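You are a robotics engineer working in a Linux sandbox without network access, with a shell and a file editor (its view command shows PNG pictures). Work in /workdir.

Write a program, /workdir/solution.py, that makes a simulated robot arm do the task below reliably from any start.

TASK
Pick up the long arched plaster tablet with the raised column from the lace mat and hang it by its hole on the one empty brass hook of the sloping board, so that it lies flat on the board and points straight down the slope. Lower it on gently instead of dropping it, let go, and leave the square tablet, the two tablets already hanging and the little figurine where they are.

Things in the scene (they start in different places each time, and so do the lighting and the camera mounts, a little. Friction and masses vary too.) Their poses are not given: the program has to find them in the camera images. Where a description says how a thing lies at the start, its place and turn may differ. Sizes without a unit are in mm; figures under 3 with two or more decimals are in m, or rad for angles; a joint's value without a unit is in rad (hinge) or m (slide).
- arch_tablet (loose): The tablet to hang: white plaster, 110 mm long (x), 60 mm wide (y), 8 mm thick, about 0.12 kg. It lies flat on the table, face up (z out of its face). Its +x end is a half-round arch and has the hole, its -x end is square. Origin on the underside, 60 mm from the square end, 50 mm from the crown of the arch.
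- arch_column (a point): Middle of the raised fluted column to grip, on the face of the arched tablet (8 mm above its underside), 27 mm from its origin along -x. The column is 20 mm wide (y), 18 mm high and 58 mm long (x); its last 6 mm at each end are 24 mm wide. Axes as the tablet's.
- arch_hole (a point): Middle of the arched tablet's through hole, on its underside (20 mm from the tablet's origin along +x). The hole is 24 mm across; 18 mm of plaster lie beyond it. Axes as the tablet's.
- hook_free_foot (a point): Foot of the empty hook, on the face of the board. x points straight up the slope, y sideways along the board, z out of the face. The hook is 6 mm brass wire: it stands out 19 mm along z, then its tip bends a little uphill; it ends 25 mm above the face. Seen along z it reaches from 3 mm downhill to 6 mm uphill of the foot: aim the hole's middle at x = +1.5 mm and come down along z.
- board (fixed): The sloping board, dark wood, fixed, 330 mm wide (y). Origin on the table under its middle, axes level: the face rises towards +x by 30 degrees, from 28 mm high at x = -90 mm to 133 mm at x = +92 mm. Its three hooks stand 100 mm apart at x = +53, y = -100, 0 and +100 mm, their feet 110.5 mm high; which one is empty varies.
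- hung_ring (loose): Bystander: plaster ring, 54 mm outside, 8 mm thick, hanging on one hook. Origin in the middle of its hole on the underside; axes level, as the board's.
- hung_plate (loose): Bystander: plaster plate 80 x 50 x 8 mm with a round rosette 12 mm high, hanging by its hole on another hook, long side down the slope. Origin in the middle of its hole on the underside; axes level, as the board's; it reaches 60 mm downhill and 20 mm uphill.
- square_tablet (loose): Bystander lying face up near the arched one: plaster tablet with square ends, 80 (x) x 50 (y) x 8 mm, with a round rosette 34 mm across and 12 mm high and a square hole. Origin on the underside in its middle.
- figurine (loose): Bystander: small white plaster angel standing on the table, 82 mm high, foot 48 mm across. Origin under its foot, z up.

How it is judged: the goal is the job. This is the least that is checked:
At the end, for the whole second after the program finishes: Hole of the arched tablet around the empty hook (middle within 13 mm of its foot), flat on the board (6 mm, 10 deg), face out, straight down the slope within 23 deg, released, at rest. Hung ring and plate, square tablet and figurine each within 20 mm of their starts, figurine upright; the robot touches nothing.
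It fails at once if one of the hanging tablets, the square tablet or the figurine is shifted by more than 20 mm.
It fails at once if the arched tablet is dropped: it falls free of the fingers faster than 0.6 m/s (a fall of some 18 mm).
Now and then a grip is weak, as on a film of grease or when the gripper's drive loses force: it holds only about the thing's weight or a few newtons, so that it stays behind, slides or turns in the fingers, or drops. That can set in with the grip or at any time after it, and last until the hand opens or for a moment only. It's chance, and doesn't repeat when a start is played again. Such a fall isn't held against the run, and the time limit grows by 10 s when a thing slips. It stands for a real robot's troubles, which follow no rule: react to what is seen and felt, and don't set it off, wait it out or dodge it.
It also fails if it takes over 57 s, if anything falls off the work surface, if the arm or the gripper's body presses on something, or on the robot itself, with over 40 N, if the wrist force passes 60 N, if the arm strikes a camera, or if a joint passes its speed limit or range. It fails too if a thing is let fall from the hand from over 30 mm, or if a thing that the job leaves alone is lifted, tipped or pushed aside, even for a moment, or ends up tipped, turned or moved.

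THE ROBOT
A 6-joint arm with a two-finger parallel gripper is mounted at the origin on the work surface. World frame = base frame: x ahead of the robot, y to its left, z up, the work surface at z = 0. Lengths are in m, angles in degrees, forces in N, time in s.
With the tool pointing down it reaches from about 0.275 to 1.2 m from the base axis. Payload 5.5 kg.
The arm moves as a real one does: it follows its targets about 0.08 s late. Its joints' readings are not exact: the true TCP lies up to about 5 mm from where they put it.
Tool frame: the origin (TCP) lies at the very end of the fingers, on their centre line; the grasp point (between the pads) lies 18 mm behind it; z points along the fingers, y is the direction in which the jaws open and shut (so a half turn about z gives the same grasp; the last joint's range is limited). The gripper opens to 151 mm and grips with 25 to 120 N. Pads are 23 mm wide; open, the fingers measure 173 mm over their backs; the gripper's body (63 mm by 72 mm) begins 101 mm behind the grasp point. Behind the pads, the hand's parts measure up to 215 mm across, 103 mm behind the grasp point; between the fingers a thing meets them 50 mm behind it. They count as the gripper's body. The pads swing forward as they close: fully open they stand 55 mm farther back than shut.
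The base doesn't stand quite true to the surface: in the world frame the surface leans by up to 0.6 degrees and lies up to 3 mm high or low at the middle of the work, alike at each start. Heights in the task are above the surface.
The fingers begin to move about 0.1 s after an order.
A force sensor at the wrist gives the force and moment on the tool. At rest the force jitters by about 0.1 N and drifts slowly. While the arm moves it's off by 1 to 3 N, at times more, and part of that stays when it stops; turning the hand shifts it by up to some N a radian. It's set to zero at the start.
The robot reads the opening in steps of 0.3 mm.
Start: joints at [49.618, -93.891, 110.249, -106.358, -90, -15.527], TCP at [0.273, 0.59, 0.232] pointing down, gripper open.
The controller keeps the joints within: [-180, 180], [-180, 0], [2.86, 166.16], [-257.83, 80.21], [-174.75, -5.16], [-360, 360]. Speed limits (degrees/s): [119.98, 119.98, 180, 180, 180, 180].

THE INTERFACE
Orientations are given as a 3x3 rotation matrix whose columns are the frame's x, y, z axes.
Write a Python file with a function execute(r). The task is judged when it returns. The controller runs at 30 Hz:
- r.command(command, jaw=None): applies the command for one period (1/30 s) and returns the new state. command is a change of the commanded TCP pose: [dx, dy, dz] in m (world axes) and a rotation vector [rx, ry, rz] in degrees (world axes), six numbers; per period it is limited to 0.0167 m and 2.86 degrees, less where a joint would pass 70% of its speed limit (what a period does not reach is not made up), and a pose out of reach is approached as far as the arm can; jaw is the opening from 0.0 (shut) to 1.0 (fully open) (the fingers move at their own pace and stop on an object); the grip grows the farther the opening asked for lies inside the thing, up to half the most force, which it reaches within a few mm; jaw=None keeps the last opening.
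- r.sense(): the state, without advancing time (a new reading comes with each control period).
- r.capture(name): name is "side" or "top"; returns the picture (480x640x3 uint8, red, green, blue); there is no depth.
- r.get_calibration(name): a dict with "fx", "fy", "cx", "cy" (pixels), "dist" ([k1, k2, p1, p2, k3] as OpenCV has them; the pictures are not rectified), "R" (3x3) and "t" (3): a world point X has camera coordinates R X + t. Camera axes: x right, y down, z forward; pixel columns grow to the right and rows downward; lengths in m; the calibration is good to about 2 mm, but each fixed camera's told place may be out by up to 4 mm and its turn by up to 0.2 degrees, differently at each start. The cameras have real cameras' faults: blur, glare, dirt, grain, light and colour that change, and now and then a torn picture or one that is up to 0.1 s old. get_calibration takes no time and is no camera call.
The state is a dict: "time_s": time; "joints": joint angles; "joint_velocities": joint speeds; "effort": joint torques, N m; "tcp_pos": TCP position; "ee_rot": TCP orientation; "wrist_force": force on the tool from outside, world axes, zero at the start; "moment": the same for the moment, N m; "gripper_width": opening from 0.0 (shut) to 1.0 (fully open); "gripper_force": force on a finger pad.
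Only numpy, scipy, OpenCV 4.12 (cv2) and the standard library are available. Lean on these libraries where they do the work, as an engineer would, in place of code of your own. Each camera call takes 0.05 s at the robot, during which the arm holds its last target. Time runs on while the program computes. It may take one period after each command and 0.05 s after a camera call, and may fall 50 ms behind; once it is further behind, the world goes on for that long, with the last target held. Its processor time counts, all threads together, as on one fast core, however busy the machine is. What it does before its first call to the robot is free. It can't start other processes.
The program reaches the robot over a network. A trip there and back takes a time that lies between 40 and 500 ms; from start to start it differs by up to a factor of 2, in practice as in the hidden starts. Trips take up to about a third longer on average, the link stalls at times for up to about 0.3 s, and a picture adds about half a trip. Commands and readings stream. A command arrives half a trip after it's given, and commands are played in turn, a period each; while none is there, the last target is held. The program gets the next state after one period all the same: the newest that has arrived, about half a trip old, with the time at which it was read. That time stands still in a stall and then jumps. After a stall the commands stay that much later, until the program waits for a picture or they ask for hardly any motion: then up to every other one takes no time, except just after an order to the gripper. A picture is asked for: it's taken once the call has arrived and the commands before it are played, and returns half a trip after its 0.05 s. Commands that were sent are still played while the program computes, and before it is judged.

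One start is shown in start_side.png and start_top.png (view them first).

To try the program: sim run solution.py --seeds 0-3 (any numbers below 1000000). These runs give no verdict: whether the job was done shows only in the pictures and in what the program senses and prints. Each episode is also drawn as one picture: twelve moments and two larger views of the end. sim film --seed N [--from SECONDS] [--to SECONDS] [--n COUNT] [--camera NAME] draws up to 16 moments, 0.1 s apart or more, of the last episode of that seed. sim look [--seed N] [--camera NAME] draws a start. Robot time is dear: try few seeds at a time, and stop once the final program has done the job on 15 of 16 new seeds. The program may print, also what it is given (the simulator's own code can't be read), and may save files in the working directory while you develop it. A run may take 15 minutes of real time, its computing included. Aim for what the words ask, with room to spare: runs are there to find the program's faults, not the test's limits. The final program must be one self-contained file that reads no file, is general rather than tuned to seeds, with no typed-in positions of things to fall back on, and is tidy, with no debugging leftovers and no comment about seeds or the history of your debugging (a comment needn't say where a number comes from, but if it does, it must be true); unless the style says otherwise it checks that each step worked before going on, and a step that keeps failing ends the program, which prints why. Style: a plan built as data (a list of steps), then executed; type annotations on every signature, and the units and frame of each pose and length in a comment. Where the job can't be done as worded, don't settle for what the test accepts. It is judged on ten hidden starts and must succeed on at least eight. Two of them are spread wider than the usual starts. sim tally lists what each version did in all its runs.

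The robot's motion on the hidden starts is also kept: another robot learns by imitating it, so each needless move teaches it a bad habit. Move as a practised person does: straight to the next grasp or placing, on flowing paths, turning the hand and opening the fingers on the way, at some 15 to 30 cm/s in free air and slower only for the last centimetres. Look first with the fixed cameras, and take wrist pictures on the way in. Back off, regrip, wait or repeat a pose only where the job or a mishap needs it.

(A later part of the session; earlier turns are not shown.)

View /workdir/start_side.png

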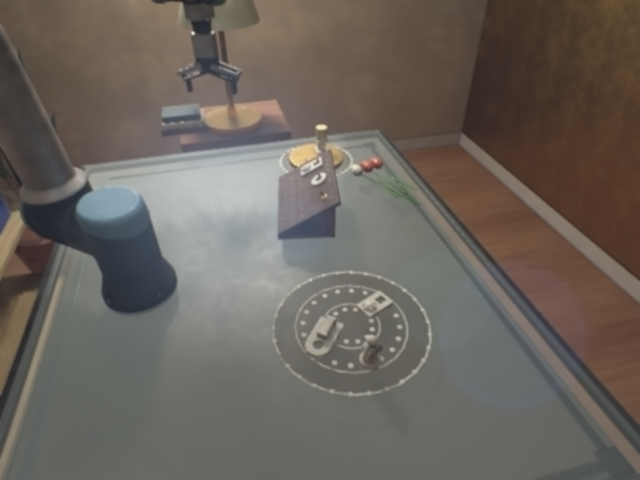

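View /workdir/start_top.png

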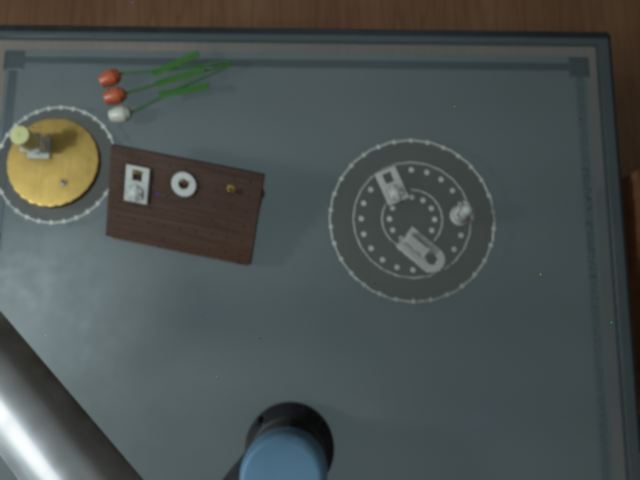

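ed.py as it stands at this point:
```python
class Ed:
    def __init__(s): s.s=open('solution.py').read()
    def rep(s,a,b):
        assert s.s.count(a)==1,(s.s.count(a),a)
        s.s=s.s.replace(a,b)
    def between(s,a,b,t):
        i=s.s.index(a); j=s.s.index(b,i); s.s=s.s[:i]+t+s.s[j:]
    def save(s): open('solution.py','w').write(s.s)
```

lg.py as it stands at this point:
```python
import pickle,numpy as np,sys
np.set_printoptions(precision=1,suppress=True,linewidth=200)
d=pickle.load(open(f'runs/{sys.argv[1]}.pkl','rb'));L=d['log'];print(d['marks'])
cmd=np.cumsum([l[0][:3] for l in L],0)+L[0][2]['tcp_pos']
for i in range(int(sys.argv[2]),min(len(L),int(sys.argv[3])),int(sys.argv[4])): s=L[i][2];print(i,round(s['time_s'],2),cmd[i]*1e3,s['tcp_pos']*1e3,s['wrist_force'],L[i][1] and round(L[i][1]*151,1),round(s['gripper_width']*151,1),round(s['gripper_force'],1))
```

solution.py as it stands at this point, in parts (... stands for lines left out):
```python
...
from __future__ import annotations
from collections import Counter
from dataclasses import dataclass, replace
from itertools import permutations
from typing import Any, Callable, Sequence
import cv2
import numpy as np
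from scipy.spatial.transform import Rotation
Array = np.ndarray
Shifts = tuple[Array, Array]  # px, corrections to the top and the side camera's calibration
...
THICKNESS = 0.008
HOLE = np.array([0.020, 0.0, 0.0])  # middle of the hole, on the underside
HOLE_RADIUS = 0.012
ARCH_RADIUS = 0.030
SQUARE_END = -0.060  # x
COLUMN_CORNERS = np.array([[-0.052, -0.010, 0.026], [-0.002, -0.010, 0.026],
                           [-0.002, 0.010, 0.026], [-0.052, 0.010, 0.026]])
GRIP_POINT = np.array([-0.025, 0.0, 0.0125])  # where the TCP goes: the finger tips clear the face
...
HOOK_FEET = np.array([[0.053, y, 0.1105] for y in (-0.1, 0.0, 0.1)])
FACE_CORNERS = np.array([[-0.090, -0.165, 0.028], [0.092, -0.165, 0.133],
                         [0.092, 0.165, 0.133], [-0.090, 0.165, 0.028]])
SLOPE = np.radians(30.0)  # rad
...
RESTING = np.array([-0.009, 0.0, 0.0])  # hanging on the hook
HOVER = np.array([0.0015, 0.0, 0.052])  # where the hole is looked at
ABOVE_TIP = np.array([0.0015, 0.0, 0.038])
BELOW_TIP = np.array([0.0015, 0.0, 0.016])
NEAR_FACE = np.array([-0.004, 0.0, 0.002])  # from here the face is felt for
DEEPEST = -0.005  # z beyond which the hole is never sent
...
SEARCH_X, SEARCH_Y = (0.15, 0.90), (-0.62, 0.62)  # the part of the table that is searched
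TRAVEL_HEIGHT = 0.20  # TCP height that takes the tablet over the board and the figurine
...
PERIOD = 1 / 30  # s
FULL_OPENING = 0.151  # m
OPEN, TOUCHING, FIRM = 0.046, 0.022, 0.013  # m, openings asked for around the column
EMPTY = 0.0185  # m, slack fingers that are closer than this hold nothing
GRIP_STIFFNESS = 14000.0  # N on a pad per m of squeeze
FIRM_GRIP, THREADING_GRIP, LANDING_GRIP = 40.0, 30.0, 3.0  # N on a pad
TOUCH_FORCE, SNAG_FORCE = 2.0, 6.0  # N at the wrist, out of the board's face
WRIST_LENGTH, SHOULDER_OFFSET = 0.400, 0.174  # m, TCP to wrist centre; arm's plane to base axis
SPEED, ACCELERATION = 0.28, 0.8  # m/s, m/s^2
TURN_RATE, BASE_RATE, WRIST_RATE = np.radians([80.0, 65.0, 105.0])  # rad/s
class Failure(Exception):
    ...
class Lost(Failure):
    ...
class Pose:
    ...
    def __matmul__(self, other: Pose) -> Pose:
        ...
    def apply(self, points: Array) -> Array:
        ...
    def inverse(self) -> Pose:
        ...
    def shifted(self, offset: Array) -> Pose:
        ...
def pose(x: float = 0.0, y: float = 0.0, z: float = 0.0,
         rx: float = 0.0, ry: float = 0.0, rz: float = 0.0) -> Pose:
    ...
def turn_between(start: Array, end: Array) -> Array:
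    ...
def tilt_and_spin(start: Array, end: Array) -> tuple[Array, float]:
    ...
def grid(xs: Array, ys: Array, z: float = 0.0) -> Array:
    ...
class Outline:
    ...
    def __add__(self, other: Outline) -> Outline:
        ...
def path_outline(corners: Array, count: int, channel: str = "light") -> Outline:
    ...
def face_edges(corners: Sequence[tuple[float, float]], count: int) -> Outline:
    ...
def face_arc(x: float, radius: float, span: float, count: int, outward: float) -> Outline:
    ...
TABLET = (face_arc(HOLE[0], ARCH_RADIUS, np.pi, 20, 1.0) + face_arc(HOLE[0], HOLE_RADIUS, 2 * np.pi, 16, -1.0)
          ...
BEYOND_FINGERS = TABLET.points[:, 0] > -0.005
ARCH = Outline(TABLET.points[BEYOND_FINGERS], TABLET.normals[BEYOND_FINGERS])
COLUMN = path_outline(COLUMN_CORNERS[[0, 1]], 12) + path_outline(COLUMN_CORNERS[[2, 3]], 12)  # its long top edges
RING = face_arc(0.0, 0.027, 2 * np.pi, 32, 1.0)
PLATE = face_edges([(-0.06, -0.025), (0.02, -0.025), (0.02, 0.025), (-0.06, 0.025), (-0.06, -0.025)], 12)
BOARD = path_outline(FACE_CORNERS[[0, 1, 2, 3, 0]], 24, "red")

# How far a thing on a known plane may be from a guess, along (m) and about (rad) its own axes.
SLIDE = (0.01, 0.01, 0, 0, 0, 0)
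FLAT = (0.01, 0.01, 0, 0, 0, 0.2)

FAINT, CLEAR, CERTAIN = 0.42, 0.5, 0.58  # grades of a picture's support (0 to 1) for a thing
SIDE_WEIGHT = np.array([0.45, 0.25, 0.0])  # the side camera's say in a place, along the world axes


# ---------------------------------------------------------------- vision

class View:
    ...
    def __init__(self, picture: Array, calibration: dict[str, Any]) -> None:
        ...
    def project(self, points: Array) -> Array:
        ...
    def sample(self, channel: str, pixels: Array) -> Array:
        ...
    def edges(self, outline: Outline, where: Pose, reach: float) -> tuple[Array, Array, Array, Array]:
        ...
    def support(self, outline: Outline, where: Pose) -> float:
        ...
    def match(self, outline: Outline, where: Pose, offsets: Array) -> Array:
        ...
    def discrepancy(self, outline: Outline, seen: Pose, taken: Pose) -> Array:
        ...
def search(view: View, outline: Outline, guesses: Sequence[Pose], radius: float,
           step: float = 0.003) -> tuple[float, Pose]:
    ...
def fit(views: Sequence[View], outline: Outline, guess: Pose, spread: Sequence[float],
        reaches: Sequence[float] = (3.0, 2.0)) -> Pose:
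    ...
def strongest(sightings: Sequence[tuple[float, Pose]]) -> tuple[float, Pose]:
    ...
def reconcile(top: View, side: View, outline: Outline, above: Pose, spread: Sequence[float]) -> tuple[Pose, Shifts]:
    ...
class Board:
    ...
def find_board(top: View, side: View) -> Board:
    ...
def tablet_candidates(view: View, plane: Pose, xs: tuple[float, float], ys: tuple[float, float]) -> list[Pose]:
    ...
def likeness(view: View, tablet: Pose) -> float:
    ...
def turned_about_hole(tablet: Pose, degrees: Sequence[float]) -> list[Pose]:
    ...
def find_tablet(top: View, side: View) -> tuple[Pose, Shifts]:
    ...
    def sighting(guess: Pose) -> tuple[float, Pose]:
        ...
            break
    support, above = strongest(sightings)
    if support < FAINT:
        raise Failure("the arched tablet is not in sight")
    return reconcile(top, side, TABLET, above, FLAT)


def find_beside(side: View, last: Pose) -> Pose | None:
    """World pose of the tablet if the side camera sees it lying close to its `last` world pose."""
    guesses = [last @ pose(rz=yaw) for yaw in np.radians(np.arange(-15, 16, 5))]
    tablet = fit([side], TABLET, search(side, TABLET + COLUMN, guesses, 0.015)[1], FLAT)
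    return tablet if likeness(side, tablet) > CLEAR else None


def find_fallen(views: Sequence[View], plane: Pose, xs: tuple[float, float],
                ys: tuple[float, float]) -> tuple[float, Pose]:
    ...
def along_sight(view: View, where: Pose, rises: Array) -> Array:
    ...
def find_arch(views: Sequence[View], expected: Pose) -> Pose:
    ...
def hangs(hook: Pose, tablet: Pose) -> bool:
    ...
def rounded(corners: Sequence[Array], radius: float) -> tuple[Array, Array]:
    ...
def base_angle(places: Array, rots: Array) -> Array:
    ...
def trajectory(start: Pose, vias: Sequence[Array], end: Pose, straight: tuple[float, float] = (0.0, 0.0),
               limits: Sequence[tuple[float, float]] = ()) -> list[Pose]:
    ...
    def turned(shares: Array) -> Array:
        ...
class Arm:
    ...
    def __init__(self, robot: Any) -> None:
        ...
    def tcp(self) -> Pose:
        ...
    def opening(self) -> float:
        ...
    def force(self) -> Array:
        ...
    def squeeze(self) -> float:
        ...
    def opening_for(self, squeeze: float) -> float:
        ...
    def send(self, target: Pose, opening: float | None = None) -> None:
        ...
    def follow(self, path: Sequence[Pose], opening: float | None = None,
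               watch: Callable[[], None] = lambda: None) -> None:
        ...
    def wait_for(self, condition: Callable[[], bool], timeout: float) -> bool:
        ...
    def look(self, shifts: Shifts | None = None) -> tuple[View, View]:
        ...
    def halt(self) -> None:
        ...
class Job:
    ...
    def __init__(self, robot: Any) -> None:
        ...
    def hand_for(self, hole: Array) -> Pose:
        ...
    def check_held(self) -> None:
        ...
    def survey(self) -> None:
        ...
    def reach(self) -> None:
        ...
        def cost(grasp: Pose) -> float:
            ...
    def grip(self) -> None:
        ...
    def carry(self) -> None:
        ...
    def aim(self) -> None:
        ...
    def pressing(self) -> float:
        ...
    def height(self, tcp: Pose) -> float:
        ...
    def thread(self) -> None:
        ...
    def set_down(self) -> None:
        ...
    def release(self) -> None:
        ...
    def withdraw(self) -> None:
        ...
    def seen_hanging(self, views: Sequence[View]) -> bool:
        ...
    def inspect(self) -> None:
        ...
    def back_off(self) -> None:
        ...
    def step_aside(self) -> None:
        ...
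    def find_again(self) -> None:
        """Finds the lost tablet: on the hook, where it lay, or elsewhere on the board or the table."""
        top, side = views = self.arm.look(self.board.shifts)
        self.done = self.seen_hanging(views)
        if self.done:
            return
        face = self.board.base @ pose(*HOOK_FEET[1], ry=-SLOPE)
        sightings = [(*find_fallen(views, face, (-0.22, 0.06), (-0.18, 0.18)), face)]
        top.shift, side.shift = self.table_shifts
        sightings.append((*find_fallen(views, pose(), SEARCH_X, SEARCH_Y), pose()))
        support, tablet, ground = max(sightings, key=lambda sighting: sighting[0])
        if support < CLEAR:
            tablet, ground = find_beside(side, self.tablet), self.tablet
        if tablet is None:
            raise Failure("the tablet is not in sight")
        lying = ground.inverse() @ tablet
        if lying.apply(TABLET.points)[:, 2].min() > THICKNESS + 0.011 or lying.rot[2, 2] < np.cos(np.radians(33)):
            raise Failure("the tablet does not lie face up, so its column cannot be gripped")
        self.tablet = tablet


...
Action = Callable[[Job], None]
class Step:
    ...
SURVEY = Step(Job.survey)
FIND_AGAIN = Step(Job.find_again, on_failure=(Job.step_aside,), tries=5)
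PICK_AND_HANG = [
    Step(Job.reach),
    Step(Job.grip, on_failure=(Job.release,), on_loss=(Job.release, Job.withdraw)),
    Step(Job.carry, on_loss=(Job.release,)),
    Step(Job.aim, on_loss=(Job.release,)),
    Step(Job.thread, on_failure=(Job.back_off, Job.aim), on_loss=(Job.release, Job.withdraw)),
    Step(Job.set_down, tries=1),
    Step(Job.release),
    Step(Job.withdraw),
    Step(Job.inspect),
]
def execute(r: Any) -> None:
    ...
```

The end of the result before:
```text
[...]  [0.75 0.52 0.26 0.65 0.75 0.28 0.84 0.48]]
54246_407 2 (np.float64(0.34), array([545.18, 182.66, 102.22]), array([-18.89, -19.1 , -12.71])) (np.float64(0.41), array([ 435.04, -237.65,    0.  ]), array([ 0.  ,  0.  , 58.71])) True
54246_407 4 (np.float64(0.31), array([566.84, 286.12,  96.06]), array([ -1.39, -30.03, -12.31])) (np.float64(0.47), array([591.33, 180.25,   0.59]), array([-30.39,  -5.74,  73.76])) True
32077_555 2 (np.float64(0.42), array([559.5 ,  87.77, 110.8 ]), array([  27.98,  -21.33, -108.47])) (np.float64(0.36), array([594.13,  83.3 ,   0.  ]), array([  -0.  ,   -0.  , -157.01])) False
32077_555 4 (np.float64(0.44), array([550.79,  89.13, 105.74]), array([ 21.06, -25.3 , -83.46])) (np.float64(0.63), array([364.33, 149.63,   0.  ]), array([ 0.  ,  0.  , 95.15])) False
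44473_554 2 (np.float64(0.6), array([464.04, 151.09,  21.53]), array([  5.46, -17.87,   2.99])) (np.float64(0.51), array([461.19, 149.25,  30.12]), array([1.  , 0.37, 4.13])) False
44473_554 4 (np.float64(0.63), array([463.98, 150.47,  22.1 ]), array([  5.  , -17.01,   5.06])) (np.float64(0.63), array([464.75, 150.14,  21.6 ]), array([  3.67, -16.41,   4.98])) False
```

```bash
cd /workdir; python3 - <<'E'
from ed import Ed
e=Ed()
e.rep('''def find_beside(side: View, last: Pose) -> Pose | None:
    """World pose of the tablet if the side camera sees it lying close to its `last` world pose."""''','''def find_beside(side: View, last: Pose) -> tuple[float, Pose]:
    """The side camera's support (0 to 1) for the tablet lying close to its `last` world pose, and where."""''')
e.rep("    return tablet if likeness(side, tablet) > CLEAR else None","    return likeness(side, tablet), tablet")
e.rep("FAINT, CLEAR, CERTAIN = 0.42, 0.5, 0.58","FAINT, CLEAR, PLAIN, CERTAIN = 0.45, 0.5, 0.53, 0.58")
e.between("        top, side = views = self.arm.look(self.board.shifts)","        lying = ground.inverse()",'''        top, side = views = self.arm.look(self.table_shifts)
        (support, tablet), ground = find_beside(side, self.tablet), self.tablet
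        if support < CERTAIN:
            sightings = [(support, tablet, ground), (*find_fallen(views, pose(), SEARCH_X, SEARCH_Y), pose())]
            top.shift, side.shift = self.board.shifts
            self.done = self.seen_hanging(views)
            if self.done:
                return
            face = self.board.base @ pose(*HOOK_FEET[1], ry=-SLOPE)
            sightings.append((*find_fallen(views, face, (-0.22, 0.06), (-0.18, 0.18)), face))
            support, tablet, ground = max(sightings, key=lambda sighting: sighting[0])
        if support < PLAIN:
            raise Failure("the tablet is not in sight")
''')
e.save()
E
sed -n 1,70p solution.py; sed -n '/^class Job/,$p' solution.py; awk 'length>120{print FILENAME":"FNR": "length}' solution.py
```

```text
"""Hangs the arched plaster tablet on the empty hook of the sloping board.

Both fixed cameras find the tablet and the hook. The arm grips the tablet's column and carries it
above the hook, where one more pair of pictures shows the hole relative to the hook, free of the
cameras' and the arm's errors. The tablet is then lowered until it is felt to touch the board.

Lengths are in m, angles in rad, forces in N and times in s. The world frame is the robot's base.
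"""
from __future__ import annotations

from collections import Counter
from dataclasses import dataclass, replace
from itertools import permutations
from typing import Any, Callable, Sequence

import cv2
import numpy as np
from scipy.spatial.transform import Rotation

Array = np.ndarray
Shifts = tuple[Array, Array]  # px, corrections to the top and the side camera's calibration
cv2.setNumThreads(1)

# Tablet frame, m.
THICKNESS = 0.008
HOLE = np.array([0.020, 0.0, 0.0])  # middle of the hole, on the underside
HOLE_RADIUS = 0.012
ARCH_RADIUS = 0.030
SQUARE_END = -0.060  # x
COLUMN_CORNERS = np.array([[-0.052, -0.010, 0.026], [-0.002, -0.010, 0.026],
                           [-0.002, 0.010, 0.026], [-0.052, 0.010, 0.026]])
GRIP_POINT = np.array([-0.025, 0.0, 0.0125])  # where the TCP goes: the finger tips clear the face

# Board frame (level, on the table under the board's middle), m.
HOOK_FEET = np.array([[0.053, y, 0.1105] for y in (-0.1, 0.0, 0.1)])
FACE_CORNERS = np.array([[-0.090, -0.165, 0.028], [0.092, -0.165, 0.133],
                         [0.092, 0.165, 0.133], [-0.090, 0.165, 0.028]])
SLOPE = np.radians(30.0)  # rad

# Hook frame (at its foot, x up the slope, z out of the face): places of a hole's middle, m.
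RESTING = np.array([-0.009, 0.0, 0.0])  # hanging on the hook
HOVER = np.array([0.0015, 0.0, 0.052])  # where the hole is looked at
ABOVE_TIP = np.array([0.0015, 0.0, 0.038])
BELOW_TIP = np.array([0.0015, 0.0, 0.016])
NEAR_FACE = np.array([-0.004, 0.0, 0.002])  # from here the face is felt for
DEEPEST = -0.005  # z beyond which the hole is never sent

# World frame, m.
SEARCH_X, SEARCH_Y = (0.15, 0.90), (-0.62, 0.62)  # the part of the table that is searched
TRAVEL_HEIGHT = 0.20  # TCP height that takes the tablet over the board and the figurine

# The robot.
PERIOD = 1 / 30  # s
FULL_OPENING = 0.151  # m
OPEN, TOUCHING, FIRM = 0.046, 0.022, 0.013  # m, openings asked for around the column
EMPTY = 0.0185  # m, slack fingers that are closer than this hold nothing
GRIP_STIFFNESS = 14000.0  # N on a pad per m of squeeze
FIRM_GRIP, THREADING_GRIP, LANDING_GRIP = 40.0, 30.0, 3.0  # N on a pad
TOUCH_FORCE, SNAG_FORCE = 2.0, 6.0  # N at the wrist, out of the board's face
WRIST_LENGTH, SHOULDER_OFFSET = 0.400, 0.174  # m, TCP to wrist centre; arm's plane to base axis
SPEED, ACCELERATION = 0.28, 0.8  # m/s, m/s^2
TURN_RATE, BASE_RATE, WRIST_RATE = np.radians([80.0, 65.0, 105.0])  # rad/s


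class Failure(Exception):
    """A step did not work; the message says why."""


class Lost(Failure):
    """The tablet is not in the fingers."""
class Job:
    """The steps of the job and what they learn. A step raises a Failure if it did not work."""

    board: Board
    table_shifts: Shifts  # bring the cameras into line on the mat
    tablet: Pose  # world pose where it was last seen lying
    held: Pose  # the tablet in the tool frame
    free_force: Array  # N, world axes, at the wrist while the tablet touches nothing

    def __init__(self, robot: Any) -> None:
        self.arm = Arm(robot)
        self.home = self.arm.tcp  # world pose from which the arm hides nothing
        self.done = False

    def hand_for(self, hole: Array) -> Pose:
        """World pose of the TCP that holds the tablet along the hook's axes, its hole at `hole` (m, hook frame)."""
        return self.board.hook @ pose(*hole - HOLE) @ self.held.inverse()

    def check_held(self) -> None:
        """Raises Lost once the fingers have closed on nothing."""
        if self.arm.squeeze < 0.5 and self.arm.opening < EMPTY:
            raise Lost("the tablet slipped out of the fingers")

    def survey(self) -> None:
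        """Finds the empty hook and the tablet."""
        top, side = self.arm.look()
        self.tablet, self.table_shifts = find_tablet(top, side)
        top.shift, side.shift = self.table_shifts
        self.board = find_board(top, side)

    def reach(self) -> None:
        """Brings the open fingers down on either side of the column."""
        arm, start = self.arm, self.arm.target
        to_hang = tilt_and_spin(self.tablet.rot, self.board.hook.rot)[1]

        def cost(grasp: Pose) -> float:
            spin = tilt_and_spin(start.rot, grasp.rot)[1]
            last_joint = np.radians(arm.state["joints"][5]) + spin - to_hang
            return abs(spin) + 10.0 * (abs(last_joint) > 1.5 * np.pi)

        grasp = min((self.tablet @ pose(*GRIP_POINT, rx=np.pi) @ pose(rz=half) for half in (0.0, np.pi)), key=cost)
        self.held = grasp.inverse() @ self.tablet
        up = self.tablet.rot[:, 2]
        if np.linalg.norm(np.cross(start.pos - grasp.pos, up)) < 0.02:
            vias = [grasp.pos + up * max(0.03, 0.5 * (start.pos - grasp.pos) @ up)]
        else:
            vias = [grasp.pos + up * max(0.08, (TRAVEL_HEIGHT - grasp.pos[2]) / up[2])]
            if start.pos[2] < TRAVEL_HEIGHT - 0.03:
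                vias.insert(0, np.r_[start.pos[:2], TRAVEL_HEIGHT])
        arm.follow(trajectory(start, vias, grasp, (0.0, 0.11), [(0.02, 0.07)]), OPEN)

    def grip(self) -> None:
        """Closes on the column and checks that it is held firmly."""
        arm = self.arm
        for opening in np.r_[np.full(4, TOUCHING), np.linspace(TOUCHING, FIRM, 6)]:
            arm.send(arm.target, opening)
        if not arm.wait_for(lambda: arm.squeeze > FIRM_GRIP, 0.8):
            self.check_held()
            raise Failure(f"the grip is weak ({arm.squeeze:.0f} N)")

    def carry(self) -> None:
        """Lifts the tablet and brings its hole above the hook."""
        arm, start, hook, hover = self.arm, self.arm.target, self.board.hook, self.hand_for(HOVER)
        up = self.tablet.rot[:, 2]
        if np.linalg.norm(self.tablet.apply(HOLE) - hook.pos) < 0.02:  # it has to come off the hook first
            vias = [start.pos + hook.apply(BELOW_TIP * [1.0, 1.0, share]) - self.tablet.apply(HOLE) for share in (0.5, 2.5)]
        else:
            vias = [start.pos + up * max(0.06, (TRAVEL_HEIGHT - start.pos[2]) / up[2]), hover.pos + 0.045 * hook.rot[:, 2]]
        arm.follow(trajectory(start, vias, hover, (0.10, 0.02), [(0.01, 0.1)]), watch=self.check_held)

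    def aim(self) -> None:
        """Sees where the hole really is, relative to the hook."""
        arm = self.arm
        arm.halt()
        views = arm.look(self.board.shifts)
        self.check_held()
        arm.target = arm.tcp
        self.held = arm.tcp.inverse() @ find_arch(views, arm.tcp @ self.held)
        self.free_force = arm.force

    def pressing(self) -> float:
        """Force (N) with which the tablet is pushed out from the board."""
        return (self.arm.force - self.free_force) @ self.board.hook.rot[:, 2]

    def height(self, tcp: Pose) -> float:
        """Height (m) of the hole above the board's face for a world pose of the TCP."""
        return (self.board.hook.inverse() @ tcp @ self.held).apply(HOLE)[2]

    def thread(self) -> None:
        """Passes the hole over the hook, down to just above the face. The arm is stiff and is felt late,
        so the grip is eased on the way: the tablet then gives in the fingers instead of being pressed."""
        arm = self.arm
        vias = [self.hand_for(hole).pos for hole in (ABOVE_TIP, BELOW_TIP)]
        path = trajectory(arm.target, vias, self.hand_for(NEAR_FACE), (0.0, 0.03),
                          [(0.06, 0.08), (0.03, 0.04), (0.003, 0.015)])
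        opening, eased = arm.opening_for(THREADING_GRIP), False
        for target in path:
            if not eased and self.height(target) < 0.015:
                opening, eased = arm.opening_for(LANDING_GRIP), True
            arm.send(target, opening)
            self.check_held()
            if self.pressing() > SNAG_FORCE and self.height(arm.tcp) > 0.01:
                raise Failure("the tablet met the hook")

    def set_down(self) -> None:
        """Creeps on until the face is felt, or until the tablet must lie on it by what was seen."""
        arm = self.arm
        step = -0.006 * PERIOD * self.board.hook.rot[:, 2]
        for _ in range(round(4.0 / PERIOD)):
            height = self.height(arm.tcp)
            if height < DEEPEST + 0.0005 or (self.pressing() > TOUCH_FORCE and height < 0.007):
                return
            room = self.height(arm.target) > max(DEEPEST, height - 0.0035)
            arm.send(arm.target.shifted(step) if room else arm.target)
        raise Failure("the tablet does not come down to the board")

    def release(self) -> None:
        """Opens the fingers."""
        arm = self.arm
        arm.send(arm.target, OPEN)
        if not arm.wait_for(lambda: arm.opening > TOUCHING + 0.004, 1.5):
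            raise Failure("the fingers did not open")

    def withdraw(self) -> None:
        """Backs straight out along the fingers."""
        self.arm.follow(trajectory(self.arm.target, [], self.arm.target @ pose(z=-0.07)))

    def seen_hanging(self, views: Sequence[View]) -> bool:
        """Whether the pictures show the tablet hanging properly."""
        try:
            tablet = find_arch(views, self.board.hook @ pose(*RESTING - HOLE))
        except Failure:
            return False
        return hangs(self.board.hook, fit(views, ARCH, tablet, (0.005, 0.005, 0.005, 0, 0.05, 0.2)))

    def inspect(self) -> None:
        """Checks that the tablet hangs on the hook."""
        self.done = self.seen_hanging(self.arm.look(self.board.shifts))
        if not self.done:
            raise Lost("the tablet is not seen hanging on the hook")

    def back_off(self) -> None:
        """Takes the tablet back to where its hole can be looked at."""
        self.arm.follow(trajectory(self.arm.target, [], self.hand_for(HOVER), limits=[(0.1, 0.08)]), FIRM)

    def step_aside(self) -> None:
        """Swings the hand up and towards where it started, out of the cameras' way."""
        start = self.arm.target
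        bearing, home = (np.arctan2(where.pos[1], where.pos[0]) for where in (start, self.home))
        swung = pose(rz=np.clip(home - bearing, 0.0, np.radians(50))) @ start
        upright = Rotation.from_rotvec(tilt_and_spin(swung.rot, self.home.rot)[0]).as_matrix() @ swung.rot
        height = max(TRAVEL_HEIGHT + 0.02, start.pos[2])
        self.arm.follow(trajectory(start, [np.r_[start.pos[:2], height]], Pose(upright, np.r_[swung.pos[:2], height])))

    def find_again(self) -> None:
        """Finds the lost tablet: on the hook, where it lay, or elsewhere on the board or the table."""
        top, side = views = self.arm.look(self.table_shifts)
        (support, tablet), ground = find_beside(side, self.tablet), self.tablet
        if support < CERTAIN:
            sightings = [(support, tablet, ground), (*find_fallen(views, pose(), SEARCH_X, SEARCH_Y), pose())]
            top.shift, side.shift = self.board.shifts
            self.done = self.seen_hanging(views)
            if self.done:
                return
            face = self.board.base @ pose(*HOOK_FEET[1], ry=-SLOPE)
            sightings.append((*find_fallen(views, face, (-0.22, 0.06), (-0.18, 0.18)), face))
            support, tablet, ground = max(sightings, key=lambda sighting: sighting[0])
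        if support < PLAIN:
            raise Failure("the tablet is not in sight")
        lying = ground.inverse() @ tablet
        if lying.apply(TABLET.points)[:, 2].min() > THICKNESS + 0.011 or lying.rot[2, 2] < np.cos(np.radians(33)):
            raise Failure("the tablet does not lie face up, so its column cannot be gripped")
        self.tablet = tablet


# ---------------------------------------------------------------- the plan

Action = Callable[[Job], None]


@dataclass(frozen=True)
class Step:
    """An action, and the steps that are put in its place when it fails or finds the tablet lost."""
    action: Action
    on_failure: tuple[Action, ...] = ()  # done before the action is tried again
    on_loss: tuple[Action, ...] = ()  # done before the tablet is looked for and picked up anew
    tries: int = 4


SURVEY = Step(Job.survey)
FIND_AGAIN = Step(Job.find_again, on_failure=(Job.step_aside,), tries=5)
PICK_AND_HANG = [
    Step(Job.reach),
    Step(Job.grip, on_failure=(Job.release,), on_loss=(Job.release, Job.withdraw)),
    Step(Job.carry, on_loss=(Job.release,)),
    Step(Job.aim, on_loss=(Job.release,)),
    Step(Job.thread, on_failure=(Job.back_off, Job.aim), on_loss=(Job.release, Job.withdraw)),
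    Step(Job.set_down, tries=1),
    Step(Job.release),
    Step(Job.withdraw),
    Step(Job.inspect),
]


def execute(r: Any) -> None:
    """Works through the plan, mending it where a step fails."""
    job = Job(r)
    plan = [SURVEY, *PICK_AND_HANG]
    steps = {step.action: step for step in plan}
    failures: Counter[Action] = Counter()
    while plan and not job.done:
        step = plan.pop(0)
        try:
            step.action(job)
        except Failure as failure:
            failures[step.action] += 1
            print(f"{step.action.__name__}: {failure}")
            if failures[step.action] >= step.tries:
                print("Giving up: this step keeps failing.")
                return
            lost = isinstance(failure, Lost)
            remedy = [steps.get(action, Step(action)) for action in (step.on_loss if lost else step.on_failure)]
            plan = remedy + ([FIND_AGAIN, *PICK_AND_HANG] if lost else [step, *plan])
    print("The tablet hangs on the hook.")
solution.py:630: 124
solution.py:632: 123
```

```bash
cd /workdir; python3 - <<'E'
from ed import Ed
e=Ed()
e.between("        up = self.tablet.rot[:, 2]\n        if np.linalg.norm(self.tablet.apply(HOLE)","        arm.follow(trajectory(start, vias, hover",'''        up, hole = self.tablet.rot[:, 2], self.tablet.apply(HOLE)
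        if np.linalg.norm(hole - hook.pos) < 0.02:  # it has to come off the hook first
            vias = [start.pos + hook.apply(place) - hole for place in (ABOVE_FOOT, ABOVE_TIP)]
        else:
            vias = [start.pos + up * max(0.06, (TRAVEL_HEIGHT - start.pos[2]) / up[2]),
                    hover.pos + 0.045 * hook.rot[:, 2]]
''')
e.rep('''NEAR_FACE =''','''ABOVE_FOOT = np.array([0.0015, 0.0, 0.006])
NEAR_FACE =''')
e.rep("DEEPEST = -0.005  # z beyond which the hole is never sent","DEEPEST = -0.003  # z at which the search for the face ends; the finger tips are still clear there")
e.rep('''        """Creeps on until the face is felt, or until the tablet must lie on it by what was seen."""''','''        """Creeps on until the face is felt, or until the tablet must lie on it by what was seen.
        The target never runs far ahead of the last reading, as the link may stall."""''')
e.rep('''            if height < DEEPEST + 0.0005 or (self.pressing() > TOUCH_FORCE and height < 0.007):
                return
''','''            landed = self.pressing() > TOUCH_FORCE or arm.squeeze < 0.2
            if height < DEEPEST + 0.0005 or (landed and height < 0.007):
                return
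''')
e.rep('''# The robot.
''','''# The robot. Lengths are distances between its parts, or along its path.
''')
e.rep('''    """An action, and the steps that are put in its place when it fails or finds the tablet lost."""''','''    """An action, what to do when it fails or finds the tablet lost, and how often it may fail."""''')
e.rep('''        def cost(grasp: Pose) -> float:
''','''        def cost(grasp: Pose) -> float:
            """The hand's spin (rad) to a world pose, or more if the last joint would end near its limit."""
''')
e.save()
E
cat > inj2.py <<'E'

_c={'h':0,'a':0}; _h=hangs; _aim=PICK_AND_HANG[3].action
def hangs(*a):
    _c['h']+=1; return _h(*a) and _c['h']>2
def aim(job):
    _aim(job); _c['a']+=1
    if _c['a']==1: job.held=job.held@pose(0,.016)
object.__setattr__(PICK_AND_HANG[3],'action',aim)
E
(cat solution.py; echo "MODE='table'"; cat inj.py rec.py) > dev.py; sim run dev.py --seeds 24
cat solution.py inj2.py rec.py > dev.py; sim run dev.py --seeds 27
```

```text
seed 24: ran (26.05 s, 0.17 s of it while the program computed)
  peaks (forces smoothed over 0.04 s; joint_speed as a share of its limit): {'wrist_N': 15.81, 'joint_speed': 0.58}
  printed:
    carry: injected
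    carry: the tablet slipped out of the fingers
      arch [4.7, 6.3, 3.5] -0.2 [0.81, 0.81]
      touch 0.6 2.2N grip 6.8
      arch [-0.2, -0.2, 0.1] -0.1 [0.83, 0.82]
    The tablet hangs on the hook.
    KEY 30688_632 place peak 13 min grip 61
seed 24 drawn, picture: /workdir/pics/film_82_24.png
1 run
seed 27: ran (22.47 s, 0.6 s of it while the program computed)
  peaks (forces smoothed over 0.04 s; joint_speed as a share of its limit): {'wrist_N': 59.16, 'joint_speed': 0.38}
  printed:
      arch [0.6, -0.9, -0.4] -0.2 [0.82, 0.71]
    thread: the tablet met the hook
      arch [2.2, -15.8, 4.7] -0.6 [0.78, 0.66]
      touch 4.4 11.8N grip 5.4
      arch [-0.1, -0.6, 0.7] -0.2 [0.82, 0.65]
    inspect: the tablet is not seen hanging on the hook
      fallen 0.5 [653.8, 23.4, 18.3] [0.1, -3.2, -4.2]
      arch [-0.1, -0.5, 0.5] -0.2 [0.82, 0.66]
      fallen 0.65 [629.6, 19.7, 97.0] [-1.0, -30.0, -3.7]
      arch [-0.8, -0.9, -1.5] -0.1 [0.81, 0.7]
      touch -1.6 7.7N grip 3.8
      arch [-0.2, -0.3, 0.6] -0.2 [0.82, 0.66]
    The tablet hangs on the hook.
    KEY 42600_485 place peak 8 min grip 58
seed 27 drawn, picture: /workdir/pics/film_83_27.png
1 run
```

```bash
cd /workdir; python3 lg.py 42600_485 0 1 1; python3 - <<'E'
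import pickle,numpy as np
np.set_printoptions(precision=1,suppress=True,linewidth=200)
d=pickle.load(open('runs/42600_485.pkl','rb'));L=d['log'];i0=[m[1] for m in d['marks'] if m[0]=='thread'][0]
z=-L[i0][2]['ee_rot'][:,2];cmd=np.cumsum([l[0][:3] for l in L],0)
for i in range(i0+10,i0+50,2): s=L[i][2];print(i,round((cmd[i]-cmd[i0])@z*1e3,1),round((s['tcp_pos']-L[i0][2]['tcp_pos'])@z*1e3,1),s['wrist_force'],L[i][1] and round(L[i][1]*151,1),round(s['gripper_force'],1))
E
```

```text
[('survey', 0, 0.0), ('reach', 0, 0.6417), ('grip', 124, 4.775), ('carry', 144, 5.4417), ('aim', 200, 7.3), ('thread', 205, 8.15), ('thread', 254, 10.4), ('set_down', 294, 11.7167), ('release', 297, 11.8167), ('withdraw', 307, 12.175), ('inspect', 325, 12.7417), ('find_again', 325, 13.525), ('reach', 325, 14.45), ('grip', 348, 15.2333), ('carry', 365, 15.8083), ('aim', 382, 16.375), ('thread', 387, 17.1333), ('set_down', 424, 18.3667), ('release', 456, 19.4333), ('withdraw', 467, 19.8), ('inspect', 485, 20.4)]
0 0.68 [273.7 588.4 232. ] [273.2 589.8 232. ] [ 0.1 -0.1 -0.1] 46.0 150.9 0.0
215 -18.7 -3.6 [-0.7  1.1 -0.7] 17.5 31.9
217 -21.6 -7.3 [-1.   0.4 -1. ] 17.5 31.8
219 -24.2 -11.8 [-0.1 -0.1 -0.9] 17.5 31.9
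221 -26.8 -16.1 [-0.1  0.  -1.5] 17.5 31.9
223 -29.4 -18.8 [-0.1  0.5 -1.4] 17.5 31.9
225 -32.1 -22.1 [-0.1  0.4 -1.3] 17.5 31.9
227 -34.7 -25.1 [-0.5  0.8 -1.2] 17.5 31.9
229 -37.2 -27.7 [-0.7  0.7 -0.7] 19.7 31.9
231 -38.1 -30.1 [-9.9 -0.4  8.4] 13.0 33.4
233 -34.6 -32.6 [-10.3  -1.    8.3] 13.0 33.7
235 -29.3 -35.2 [-8.9 -1.   8.2] 13.0 33.8
237 -24.0 -37.4 [-2.5  0.3  4.6] 13.0 17.5
239 -18.8 -37.1 [-1.5  0.9 -1.4] 13.0 20.6
241 -13.5 -34.2 [-0.3  0.7 -1.7] 13.0 61.9
243 -8.2 -29.3 [-0.3  0.9 -0.6] 13.0 61.9
245 -3.0 -24.0 [-0.7 -0.1 -0.8] 13.0 60.7
247 0.5 -18.7 [-0.5  0.6 -1.3] 13.0 61.5
249 1.0 -13.4 [-0.2  1.1 -1.2] None 61.5
251 1.0 -8.1 [-0.3  1.3 -0.9] None 61.5
253 1.0 -2.6 [-1.4  0.6 -0.1] None 61.5
```

```bash
cd /workdir; python3 - <<'E'
import pickle,numpy as np
np.set_printoptions(precision=1,suppress=True,linewidth=200)
d=pickle.load(open('runs/42600_485.pkl','rb'));L=d['log']
for i,l in enumerate(L):
    s=l[2]
    if np.linalg.norm(s['wrist_force'])>14 or 292<i<308: print(i,s['time_s'],s['tcp_pos']*1e3,s['wrist_force'],round(s['gripper_width']*151,1),round(s['gripper_force'],1))
E
```

```text
143 5.4417 [ 528.7 -203.7   12.9] [-2.4  2.3 14.3] 16.9 45.7
144 5.475 [ 528.9 -203.8   13.1] [-2.2  2.1 14.9] 15.6 60.9
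293 11.7167 [603.9  22.5 100.6] [-0.5  1.1 -0. ] 19.7 4.2
294 11.7667 [604.1  22.5  98.8] [-0.7  0.5 -0.6] 19.7 4.2
295 11.7833 [604.1  22.5  98.4] [-0.8  0.7 -0.5] 19.7 4.2
296 11.8167 [604.4  22.5  97.8] [-6.6  2.3  8.8] 19.7 5.4
297 11.8667 [604.7  22.4  97.3] [-6.1  2.6  9.5] 19.7 5.6
298 11.9 [604.9  22.4  97. ] [-6.1  2.5  9.9] 19.7 5.7
299 11.9417 [605.1  22.4  96.6] [-5.5  2.7 10.1] 19.7 5.8
300 11.975 [605.2  22.4  96.3] [-5.6  2.8 10.4] 19.7 5.9
301 12.0083 [605.3  22.4  96.2] [-5.7  3.1 10.5] 19.7 5.9
302 12.0333 [605.4  22.4  96.1] [-5.8  3.1 10.5] 19.7 6.0
303 12.0667 [605.4  22.4  95.9] [-6.   3.1 10.6] 19.7 6.0
304 12.1 [605.5  22.4  95.8] [-6.   3.2 10.7] 19.7 6.0
305 12.1417 [605.5  22.4  95.8] [0.2 0.7 0.9] 21.3 0.0
306 12.175 [605.2  22.4  95.4] [-0.6  0.7 -0.1] 26.2 0.0
307 12.2083 [605.   22.4  95.1] [-0.6  0.5 -0.1] 31.4 0.0
362 15.7417 [601.9  21.5  95.5] [-15.5   3.   14.6] 19.5 11.7
363 15.7667 [601.9  21.5  95.6] [-30.4   4.   28.3] 18.4 25.0
364 15.8083 [601.9  21.5  95.8] [-52.    6.5  45.5] 16.9 49.5
365 15.8417 [601.8  21.5  95.9] [-49.7   6.3  43.1] 16.3 57.7
366 15.875 [601.8  21.5  96. ] [-43.6   5.7  37.9] 16.1 58.0
367 15.9 [601.8  21.5  96. ] [-42.2   5.3  36.8] 16.1 58.1
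368 15.9417 [601.8  21.5  96. ] [-41.5   5.3  36. ] 16.1 58.2
369 15.9583 [601.8  21.5  96. ] [-41.3   5.1  36. ] 16.1 58.2
370 15.9917 [601.8  21.5  96. ] [-41.3   5.1  35.7] 16.1 58.2
371 16.0167 [601.8  21.5  96. ] [-41.1   5.   35.6] 16.1 58.2
372 16.0583 [601.8  21.5  96.1] [-38.3   4.   30.3] 16.1 58.5
```

```bash
cd /workdir; python3 - <<'E'
from ed import Ed
e=Ed()
e.between('''        """Closes on the column and''',"        if not arm.wait_for(lambda: arm.squeeze > FIRM",'''        """Closes on the column and checks that it is held firmly. The pads push forward as they
        squeeze, so the hand draws back by as much."""
        arm, grasp = self.arm, self.tablet @ self.held.inverse()
        for opening in np.r_[np.full(5, TOUCHING), np.linspace(TOUCHING, FIRM, 7)]:
            back = np.interp(opening, (0.014, 0.020), (0.0012, 0.0))  # m, along the fingers
            arm.send(grasp @ pose(z=-back), opening)
''')
e.save()
E
cat solution.py inj2.py rec.py > dev.py; sim run dev.py --seeds 27; cat solution.py rec.py > dev.py; sim run dev.py --seeds 5 | grep -v drawn;  sim run dev.py --seeds 135 | grep -v drawn
```

```text
seed 27: ran (20.12 s, 0.78 s of it while the program computed)
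  peaks (forces smoothed over 0.04 s; joint_speed as a share of its limit): {'wrist_N': 12.24, 'joint_speed': 0.38}
  printed:
      arch [0.6, -1.0, -0.8] -0.1 [0.81, 0.72]
    thread: the tablet met the hook
      arch [4.9, -15.4, 8.9] -12.3 [0.78, 0.74]
      touch -2.6 0.9N grip 0.9
      arch [-0.6, -0.8, 0.4] -0.0 [0.61, 0.67]
    inspect: the tablet is not seen hanging on the hook
      fallen 0.39 [394.9, -265.5, 0.0] [0.0, 0.0, 30.0]
      arch [-0.7, -0.8, 0.2] 0.0 [0.57, 0.68]
      fallen 0.51 [629.0, 19.5, 96.6] [-0.8, -30.0, -4.3]
    find_again: the tablet is not in sight
      fallen 0.47 [653.9, 22.4, 18.7] [0.4, -2.7, -1.7]
      arch [-0.2, -0.8, 0.5] -0.2 [0.82, 0.67]
    The tablet hangs on the hook.
    KEY 42600_424 place peak 5 min grip 8
seed 27 drawn, picture: /workdir/pics/film_84_27.png
1 run
seed 5: ran (15.27 s, 0.18 s of it while the program computed)
  peaks (forces smoothed over 0.04 s; joint_speed as a share of its limit): {'wrist_N': 16.78, 'joint_speed': 0.48}
  printed:
      arch [4.3, 2.1, 0.0] 0.0 [0.78, 0.32]
      touch -1.6 4.2N grip 7.6
      arch [-0.2, -0.4, 0.2] 0.0 [0.8, 0.75]
    The tablet hangs on the hook.
    KEY 507_335 place peak 18 min grip 61
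1 run
seed 135: ran (12.48 s, 0.23 s of it while the program computed)
  peaks (forces smoothed over 0.04 s; joint_speed as a share of its limit): {'wrist_N': 6.05, 'joint_speed': 0.61}
  printed:
      arch [4.5, -0.4, -0.0] 0.3 [0.81, 0.67]
      touch 0.0 6.7N grip 3.0
      arch [-0.2, -1.2, 0.9] 0.2 [0.83, 0.81]
    The tablet hangs on the hook.
    KEY 36061_282 place peak 6 min grip 57
1 run
```

```bash
cd /workdir; awk 'length>120' solution.py; python3 -m pyflakes solution.py 2>/dev/null; grep -n "print(" solution.py; sim run solution.py --seeds 200-215 | tee final.log | grep -v drawn; python3 - <<'E'
import re,cv2,numpy as np
F=re.findall(r'seed (\d+) drawn, picture: (\S+)',open('final.log').read()); ims=[]
for s,f in F:
    im=cv2.imread(f)[675:][90:400,80:540].copy(); cv2.putText(im,s,(5,20),0,.7,(0,255,255),2); ims.append(im)
while len(ims)%4: ims.append(ims[0]*0)
cv2.imwrite('pics/final.png',np.vstack([np.hstack(ims[i:i+4]) for i in range(0,len(ims),4)])); print(len(F))
E
```

View /workdir/pics/final.png

```text
788:            print(f"{step.action.__name__}: {failure}")
790:                print("Giving up: this step keeps failing.")
795:    print("The tablet hangs on the hook.")
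seed 200: ran (14.29 s, 0.17 s of it while the program computed)
  peaks (forces smoothed over 0.04 s; joint_speed as a share of its limit): {'wrist_N': 15.25, 'joint_speed': 0.57}
  printed:
    The tablet hangs on the hook.
seed 201: ran (15.28 s, 0.2 s of it while the program computed)
  peaks (forces smoothed over 0.04 s; joint_speed as a share of its limit): {'wrist_N': 11.93, 'joint_speed': 0.41}
  printed:
    The tablet hangs on the hook.
seed 202: ran (15.36 s, 0.15 s of it while the program computed)
  peaks (forces smoothed over 0.04 s; joint_speed as a share of its limit): {'wrist_N': 2.54, 'joint_speed': 0.54}
  printed:
    The tablet hangs on the hook.
seed 203: ran (13.06 s, 0.14 s of it while the program computed)
  peaks (forces smoothed over 0.04 s; joint_speed as a share of its limit): {'wrist_N': 17.05, 'joint_speed': 0.34}
  printed:
    The tablet hangs on the hook.
seed 204: ran (15.12 s, 0.14 s of it while the program computed)
  peaks (forces smoothed over 0.04 s; joint_speed as a share of its limit): {'wrist_N': 12.47, 'joint_speed': 0.53}
  printed:
    The tablet hangs on the hook.
seed 205: ran (13.31 s, 0.3 s of it while the program computed)
  peaks (forces smoothed over 0.04 s; joint_speed as a share of its limit): {'wrist_N': 13.82, 'joint_speed': 0.53}
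  printed:
    The tablet hangs on the hook.
seed 206: ran (15.39 s, 0.2 s of it while the program computed)
  peaks (forces smoothed over 0.04 s; joint_speed as a share of its limit): {'wrist_N': 8.95, 'joint_speed': 0.57}
  printed:
    The tablet hangs on the hook.
seed 207: ran (14.72 s, 0.19 s of it while the program computed)
  peaks (forces smoothed over 0.04 s; joint_speed as a share of its limit): {'wrist_N': 12.62, 'joint_speed': 0.58}
  printed:
    The tablet hangs on the hook.
seed 208: ran (14.41 s, 0.28 s of it while the program computed)
  peaks (forces smoothed over 0.04 s; joint_speed as a share of its limit): {'wrist_N': 11.0, 'joint_speed': 0.56}
  printed:
    The tablet hangs on the hook.
seed 209: ran (13.2 s, 0.17 s of it while the program computed)
  peaks (forces smoothed over 0.04 s; joint_speed as a share of its limit): {'wrist_N': 11.62, 'joint_speed': 0.38}
  printed:
    The tablet hangs on the hook.
seed 210: ran (13.44 s, 0.28 s of it while the program computed)
  peaks (forces smoothed over 0.04 s; joint_speed as a share of its limit): {'wrist_N': 14.01, 'joint_speed': 0.59}
  printed:
    The tablet hangs on the hook.
seed 211: ran (13.68 s, 0.2 s of it while the program computed)
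  peaks (forces smoothed over 0.04 s; joint_speed as a share of its limit): {'wrist_N': 5.39, 'joint_speed': 0.39}
  printed:
    The tablet hangs on the hook.
seed 212: ran (14.68 s, 0.24 s of it while the program computed)
  peaks (forces smoothed over 0.04 s; joint_speed as a share of its limit): {'wrist_N': 11.72, 'joint_speed': 0.51}
  printed:
    The tablet hangs on the hook.
seed 213: ran (13.57 s, 0.16 s of it while the program computed)
  peaks (forces smoothed over 0.04 s; joint_speed as a share of its limit): {'wrist_N': 12.32, 'joint_speed': 0.54}
  printed:
    The tablet hangs on the hook.
seed 214: ran (14.19 s, 0.16 s of it while the program computed)
  peaks (forces smoothed over 0.04 s; joint_speed as a share of its limit): {'wrist_N': 10.9, 'joint_speed': 0.33}
  printed:
    The tablet hangs on the hook.
seed 215: ran (13.69 s, 0.17 s of it while the program computed)
  peaks (forces smoothed over 0.04 s; joint_speed as a share of its limit): {'wrist_N': 13.28, 'joint_speed': 0.47}
  printed:
    The tablet hangs on the hook.
16 run
16
```

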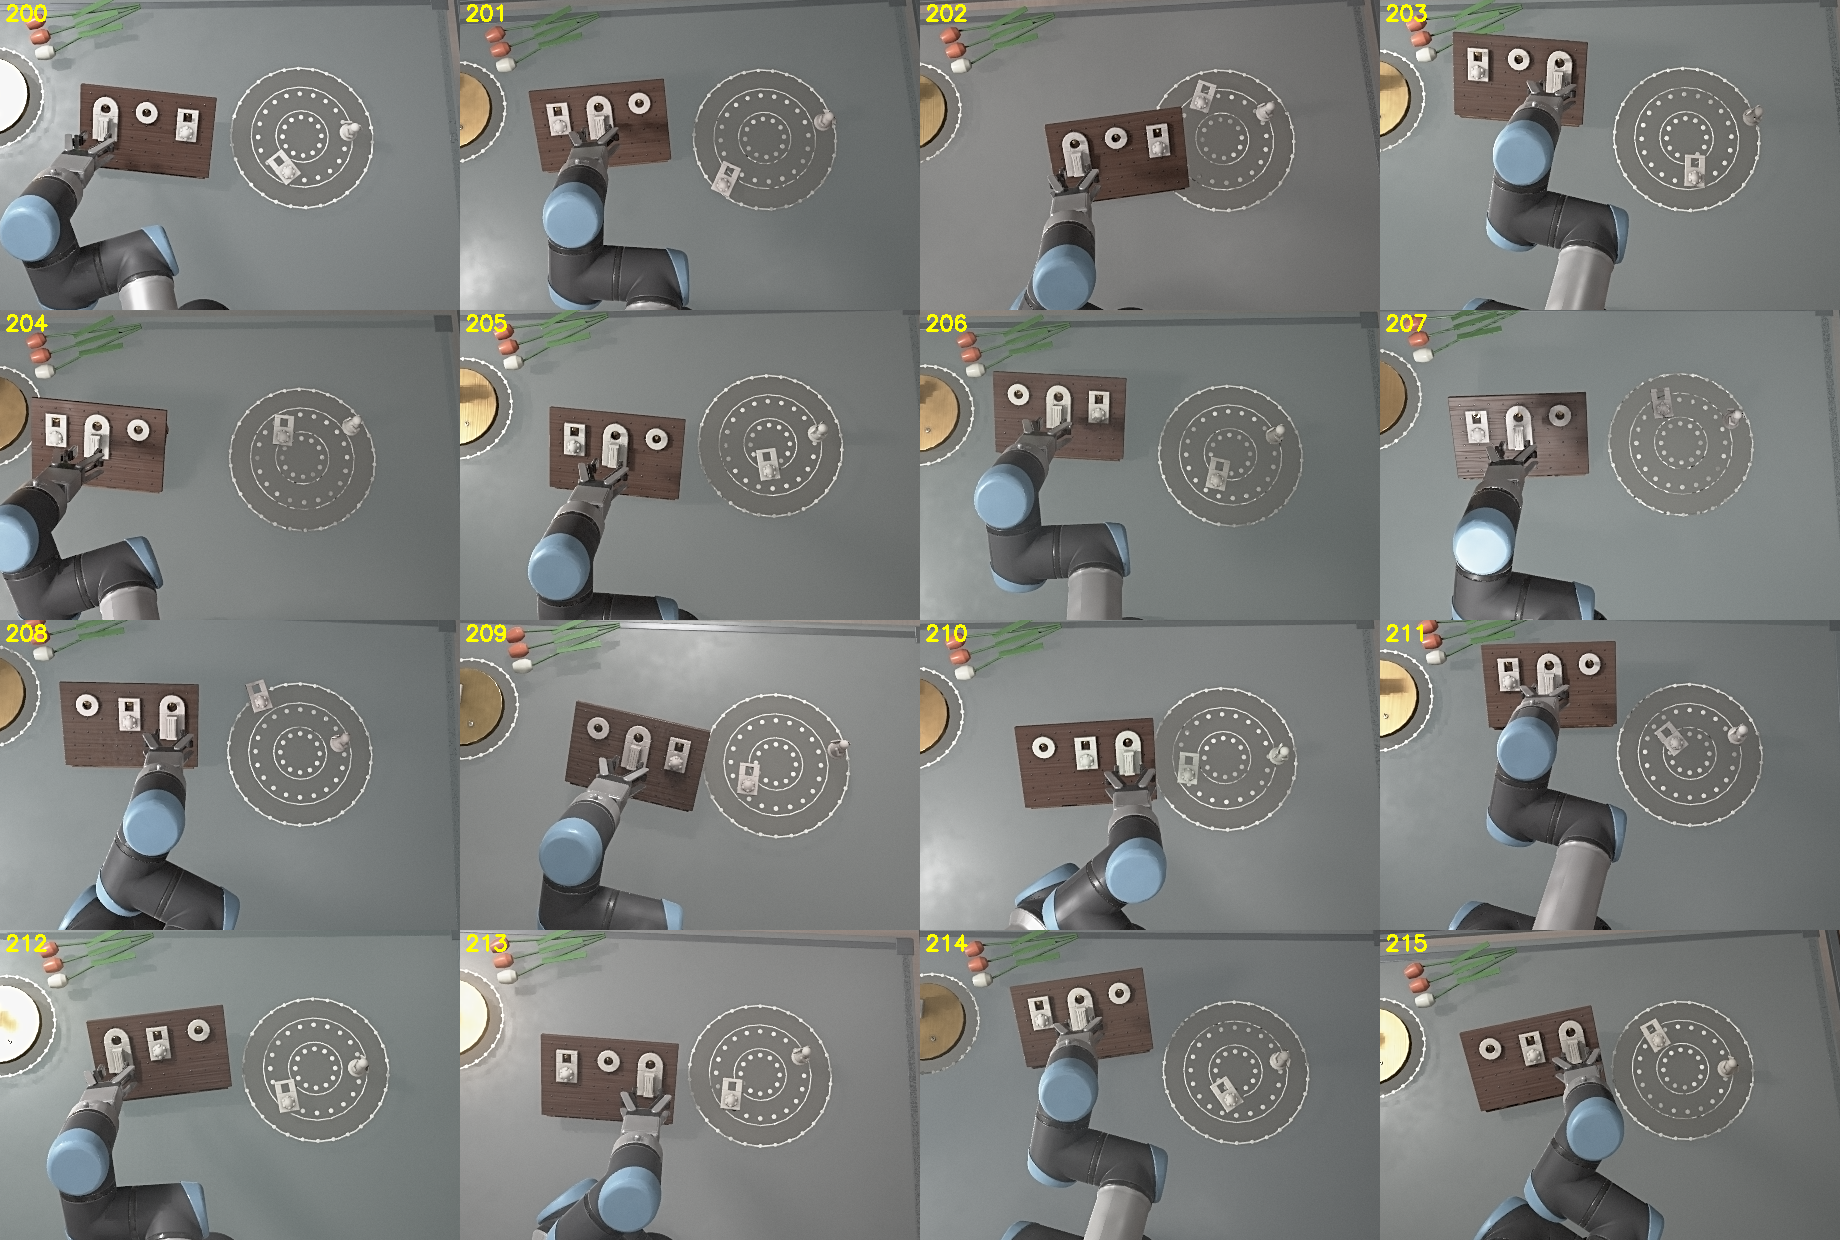

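```bash
cd /workdir; sim tally solution.py; grep -n -i -E "seed|open\(|pickle|mark\(" solution.py; wc -l solution.py
```

```text
versions 1-4: 19 runs
version 5, dev.py: 3 runs, on seeds 0-2; peak wrist force 17 N, highest fall 0 mm, largest shift of a thing to be left alone 0 mm
version 6, dev.py: 8 runs, on seeds 4-11; peak wrist force 15 N, highest fall 0 mm, largest shift of a thing to be left alone 0 mm
version 7, dev.py: 12 runs, on seeds 12-23; peak wrist force 27 N, highest fall 0 mm, largest shift of a thing to be left alone 0 mm
version 8, grab.py: 36 runs, on seeds 100-135; peak wrist force 0 N, highest fall 0 mm, largest shift of a thing to be left alone 0 mm
version 9, dev.py: 1 runs, on seeds 24; peak wrist force 60 N, highest fall 0 mm, largest shift of a thing to be left alone 0 mm
version 10, dev.py: 1 runs, on seeds 25; peak wrist force 22 N, highest fall 3 mm, largest shift of a thing to be left alone 0 mm
version 11, dev.py: 1 runs, on seeds 26; peak wrist force 18 N, highest fall 3 mm, largest shift of a thing to be left alone 0 mm
version 12, dev.py: 1 runs, on seeds 24; peak wrist force 16 N, highest fall 0 mm, largest shift of a thing to be left alone 0 mm
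version 13, dev.py: 1 runs, on seeds 27; peak wrist force 59 N, highest fall 0 mm, largest shift of a thing to be left alone 0 mm
version 14, dev.py: 1 runs, on seeds 27; peak wrist force 12 N, highest fall 0 mm, largest shift of a thing to be left alone 0 mm
version 15, dev.py: 2 runs, on seeds 5,135; peak wrist force 17 N, highest fall 0 mm, largest shift of a thing to be left alone 0 mm
version 16, solution.py as it stands: 16 runs, on seeds 200-215; peak wrist force 17 N, highest fall 0 mm, largest shift of a thing to be left alone 0 mm
795 solution.py
```

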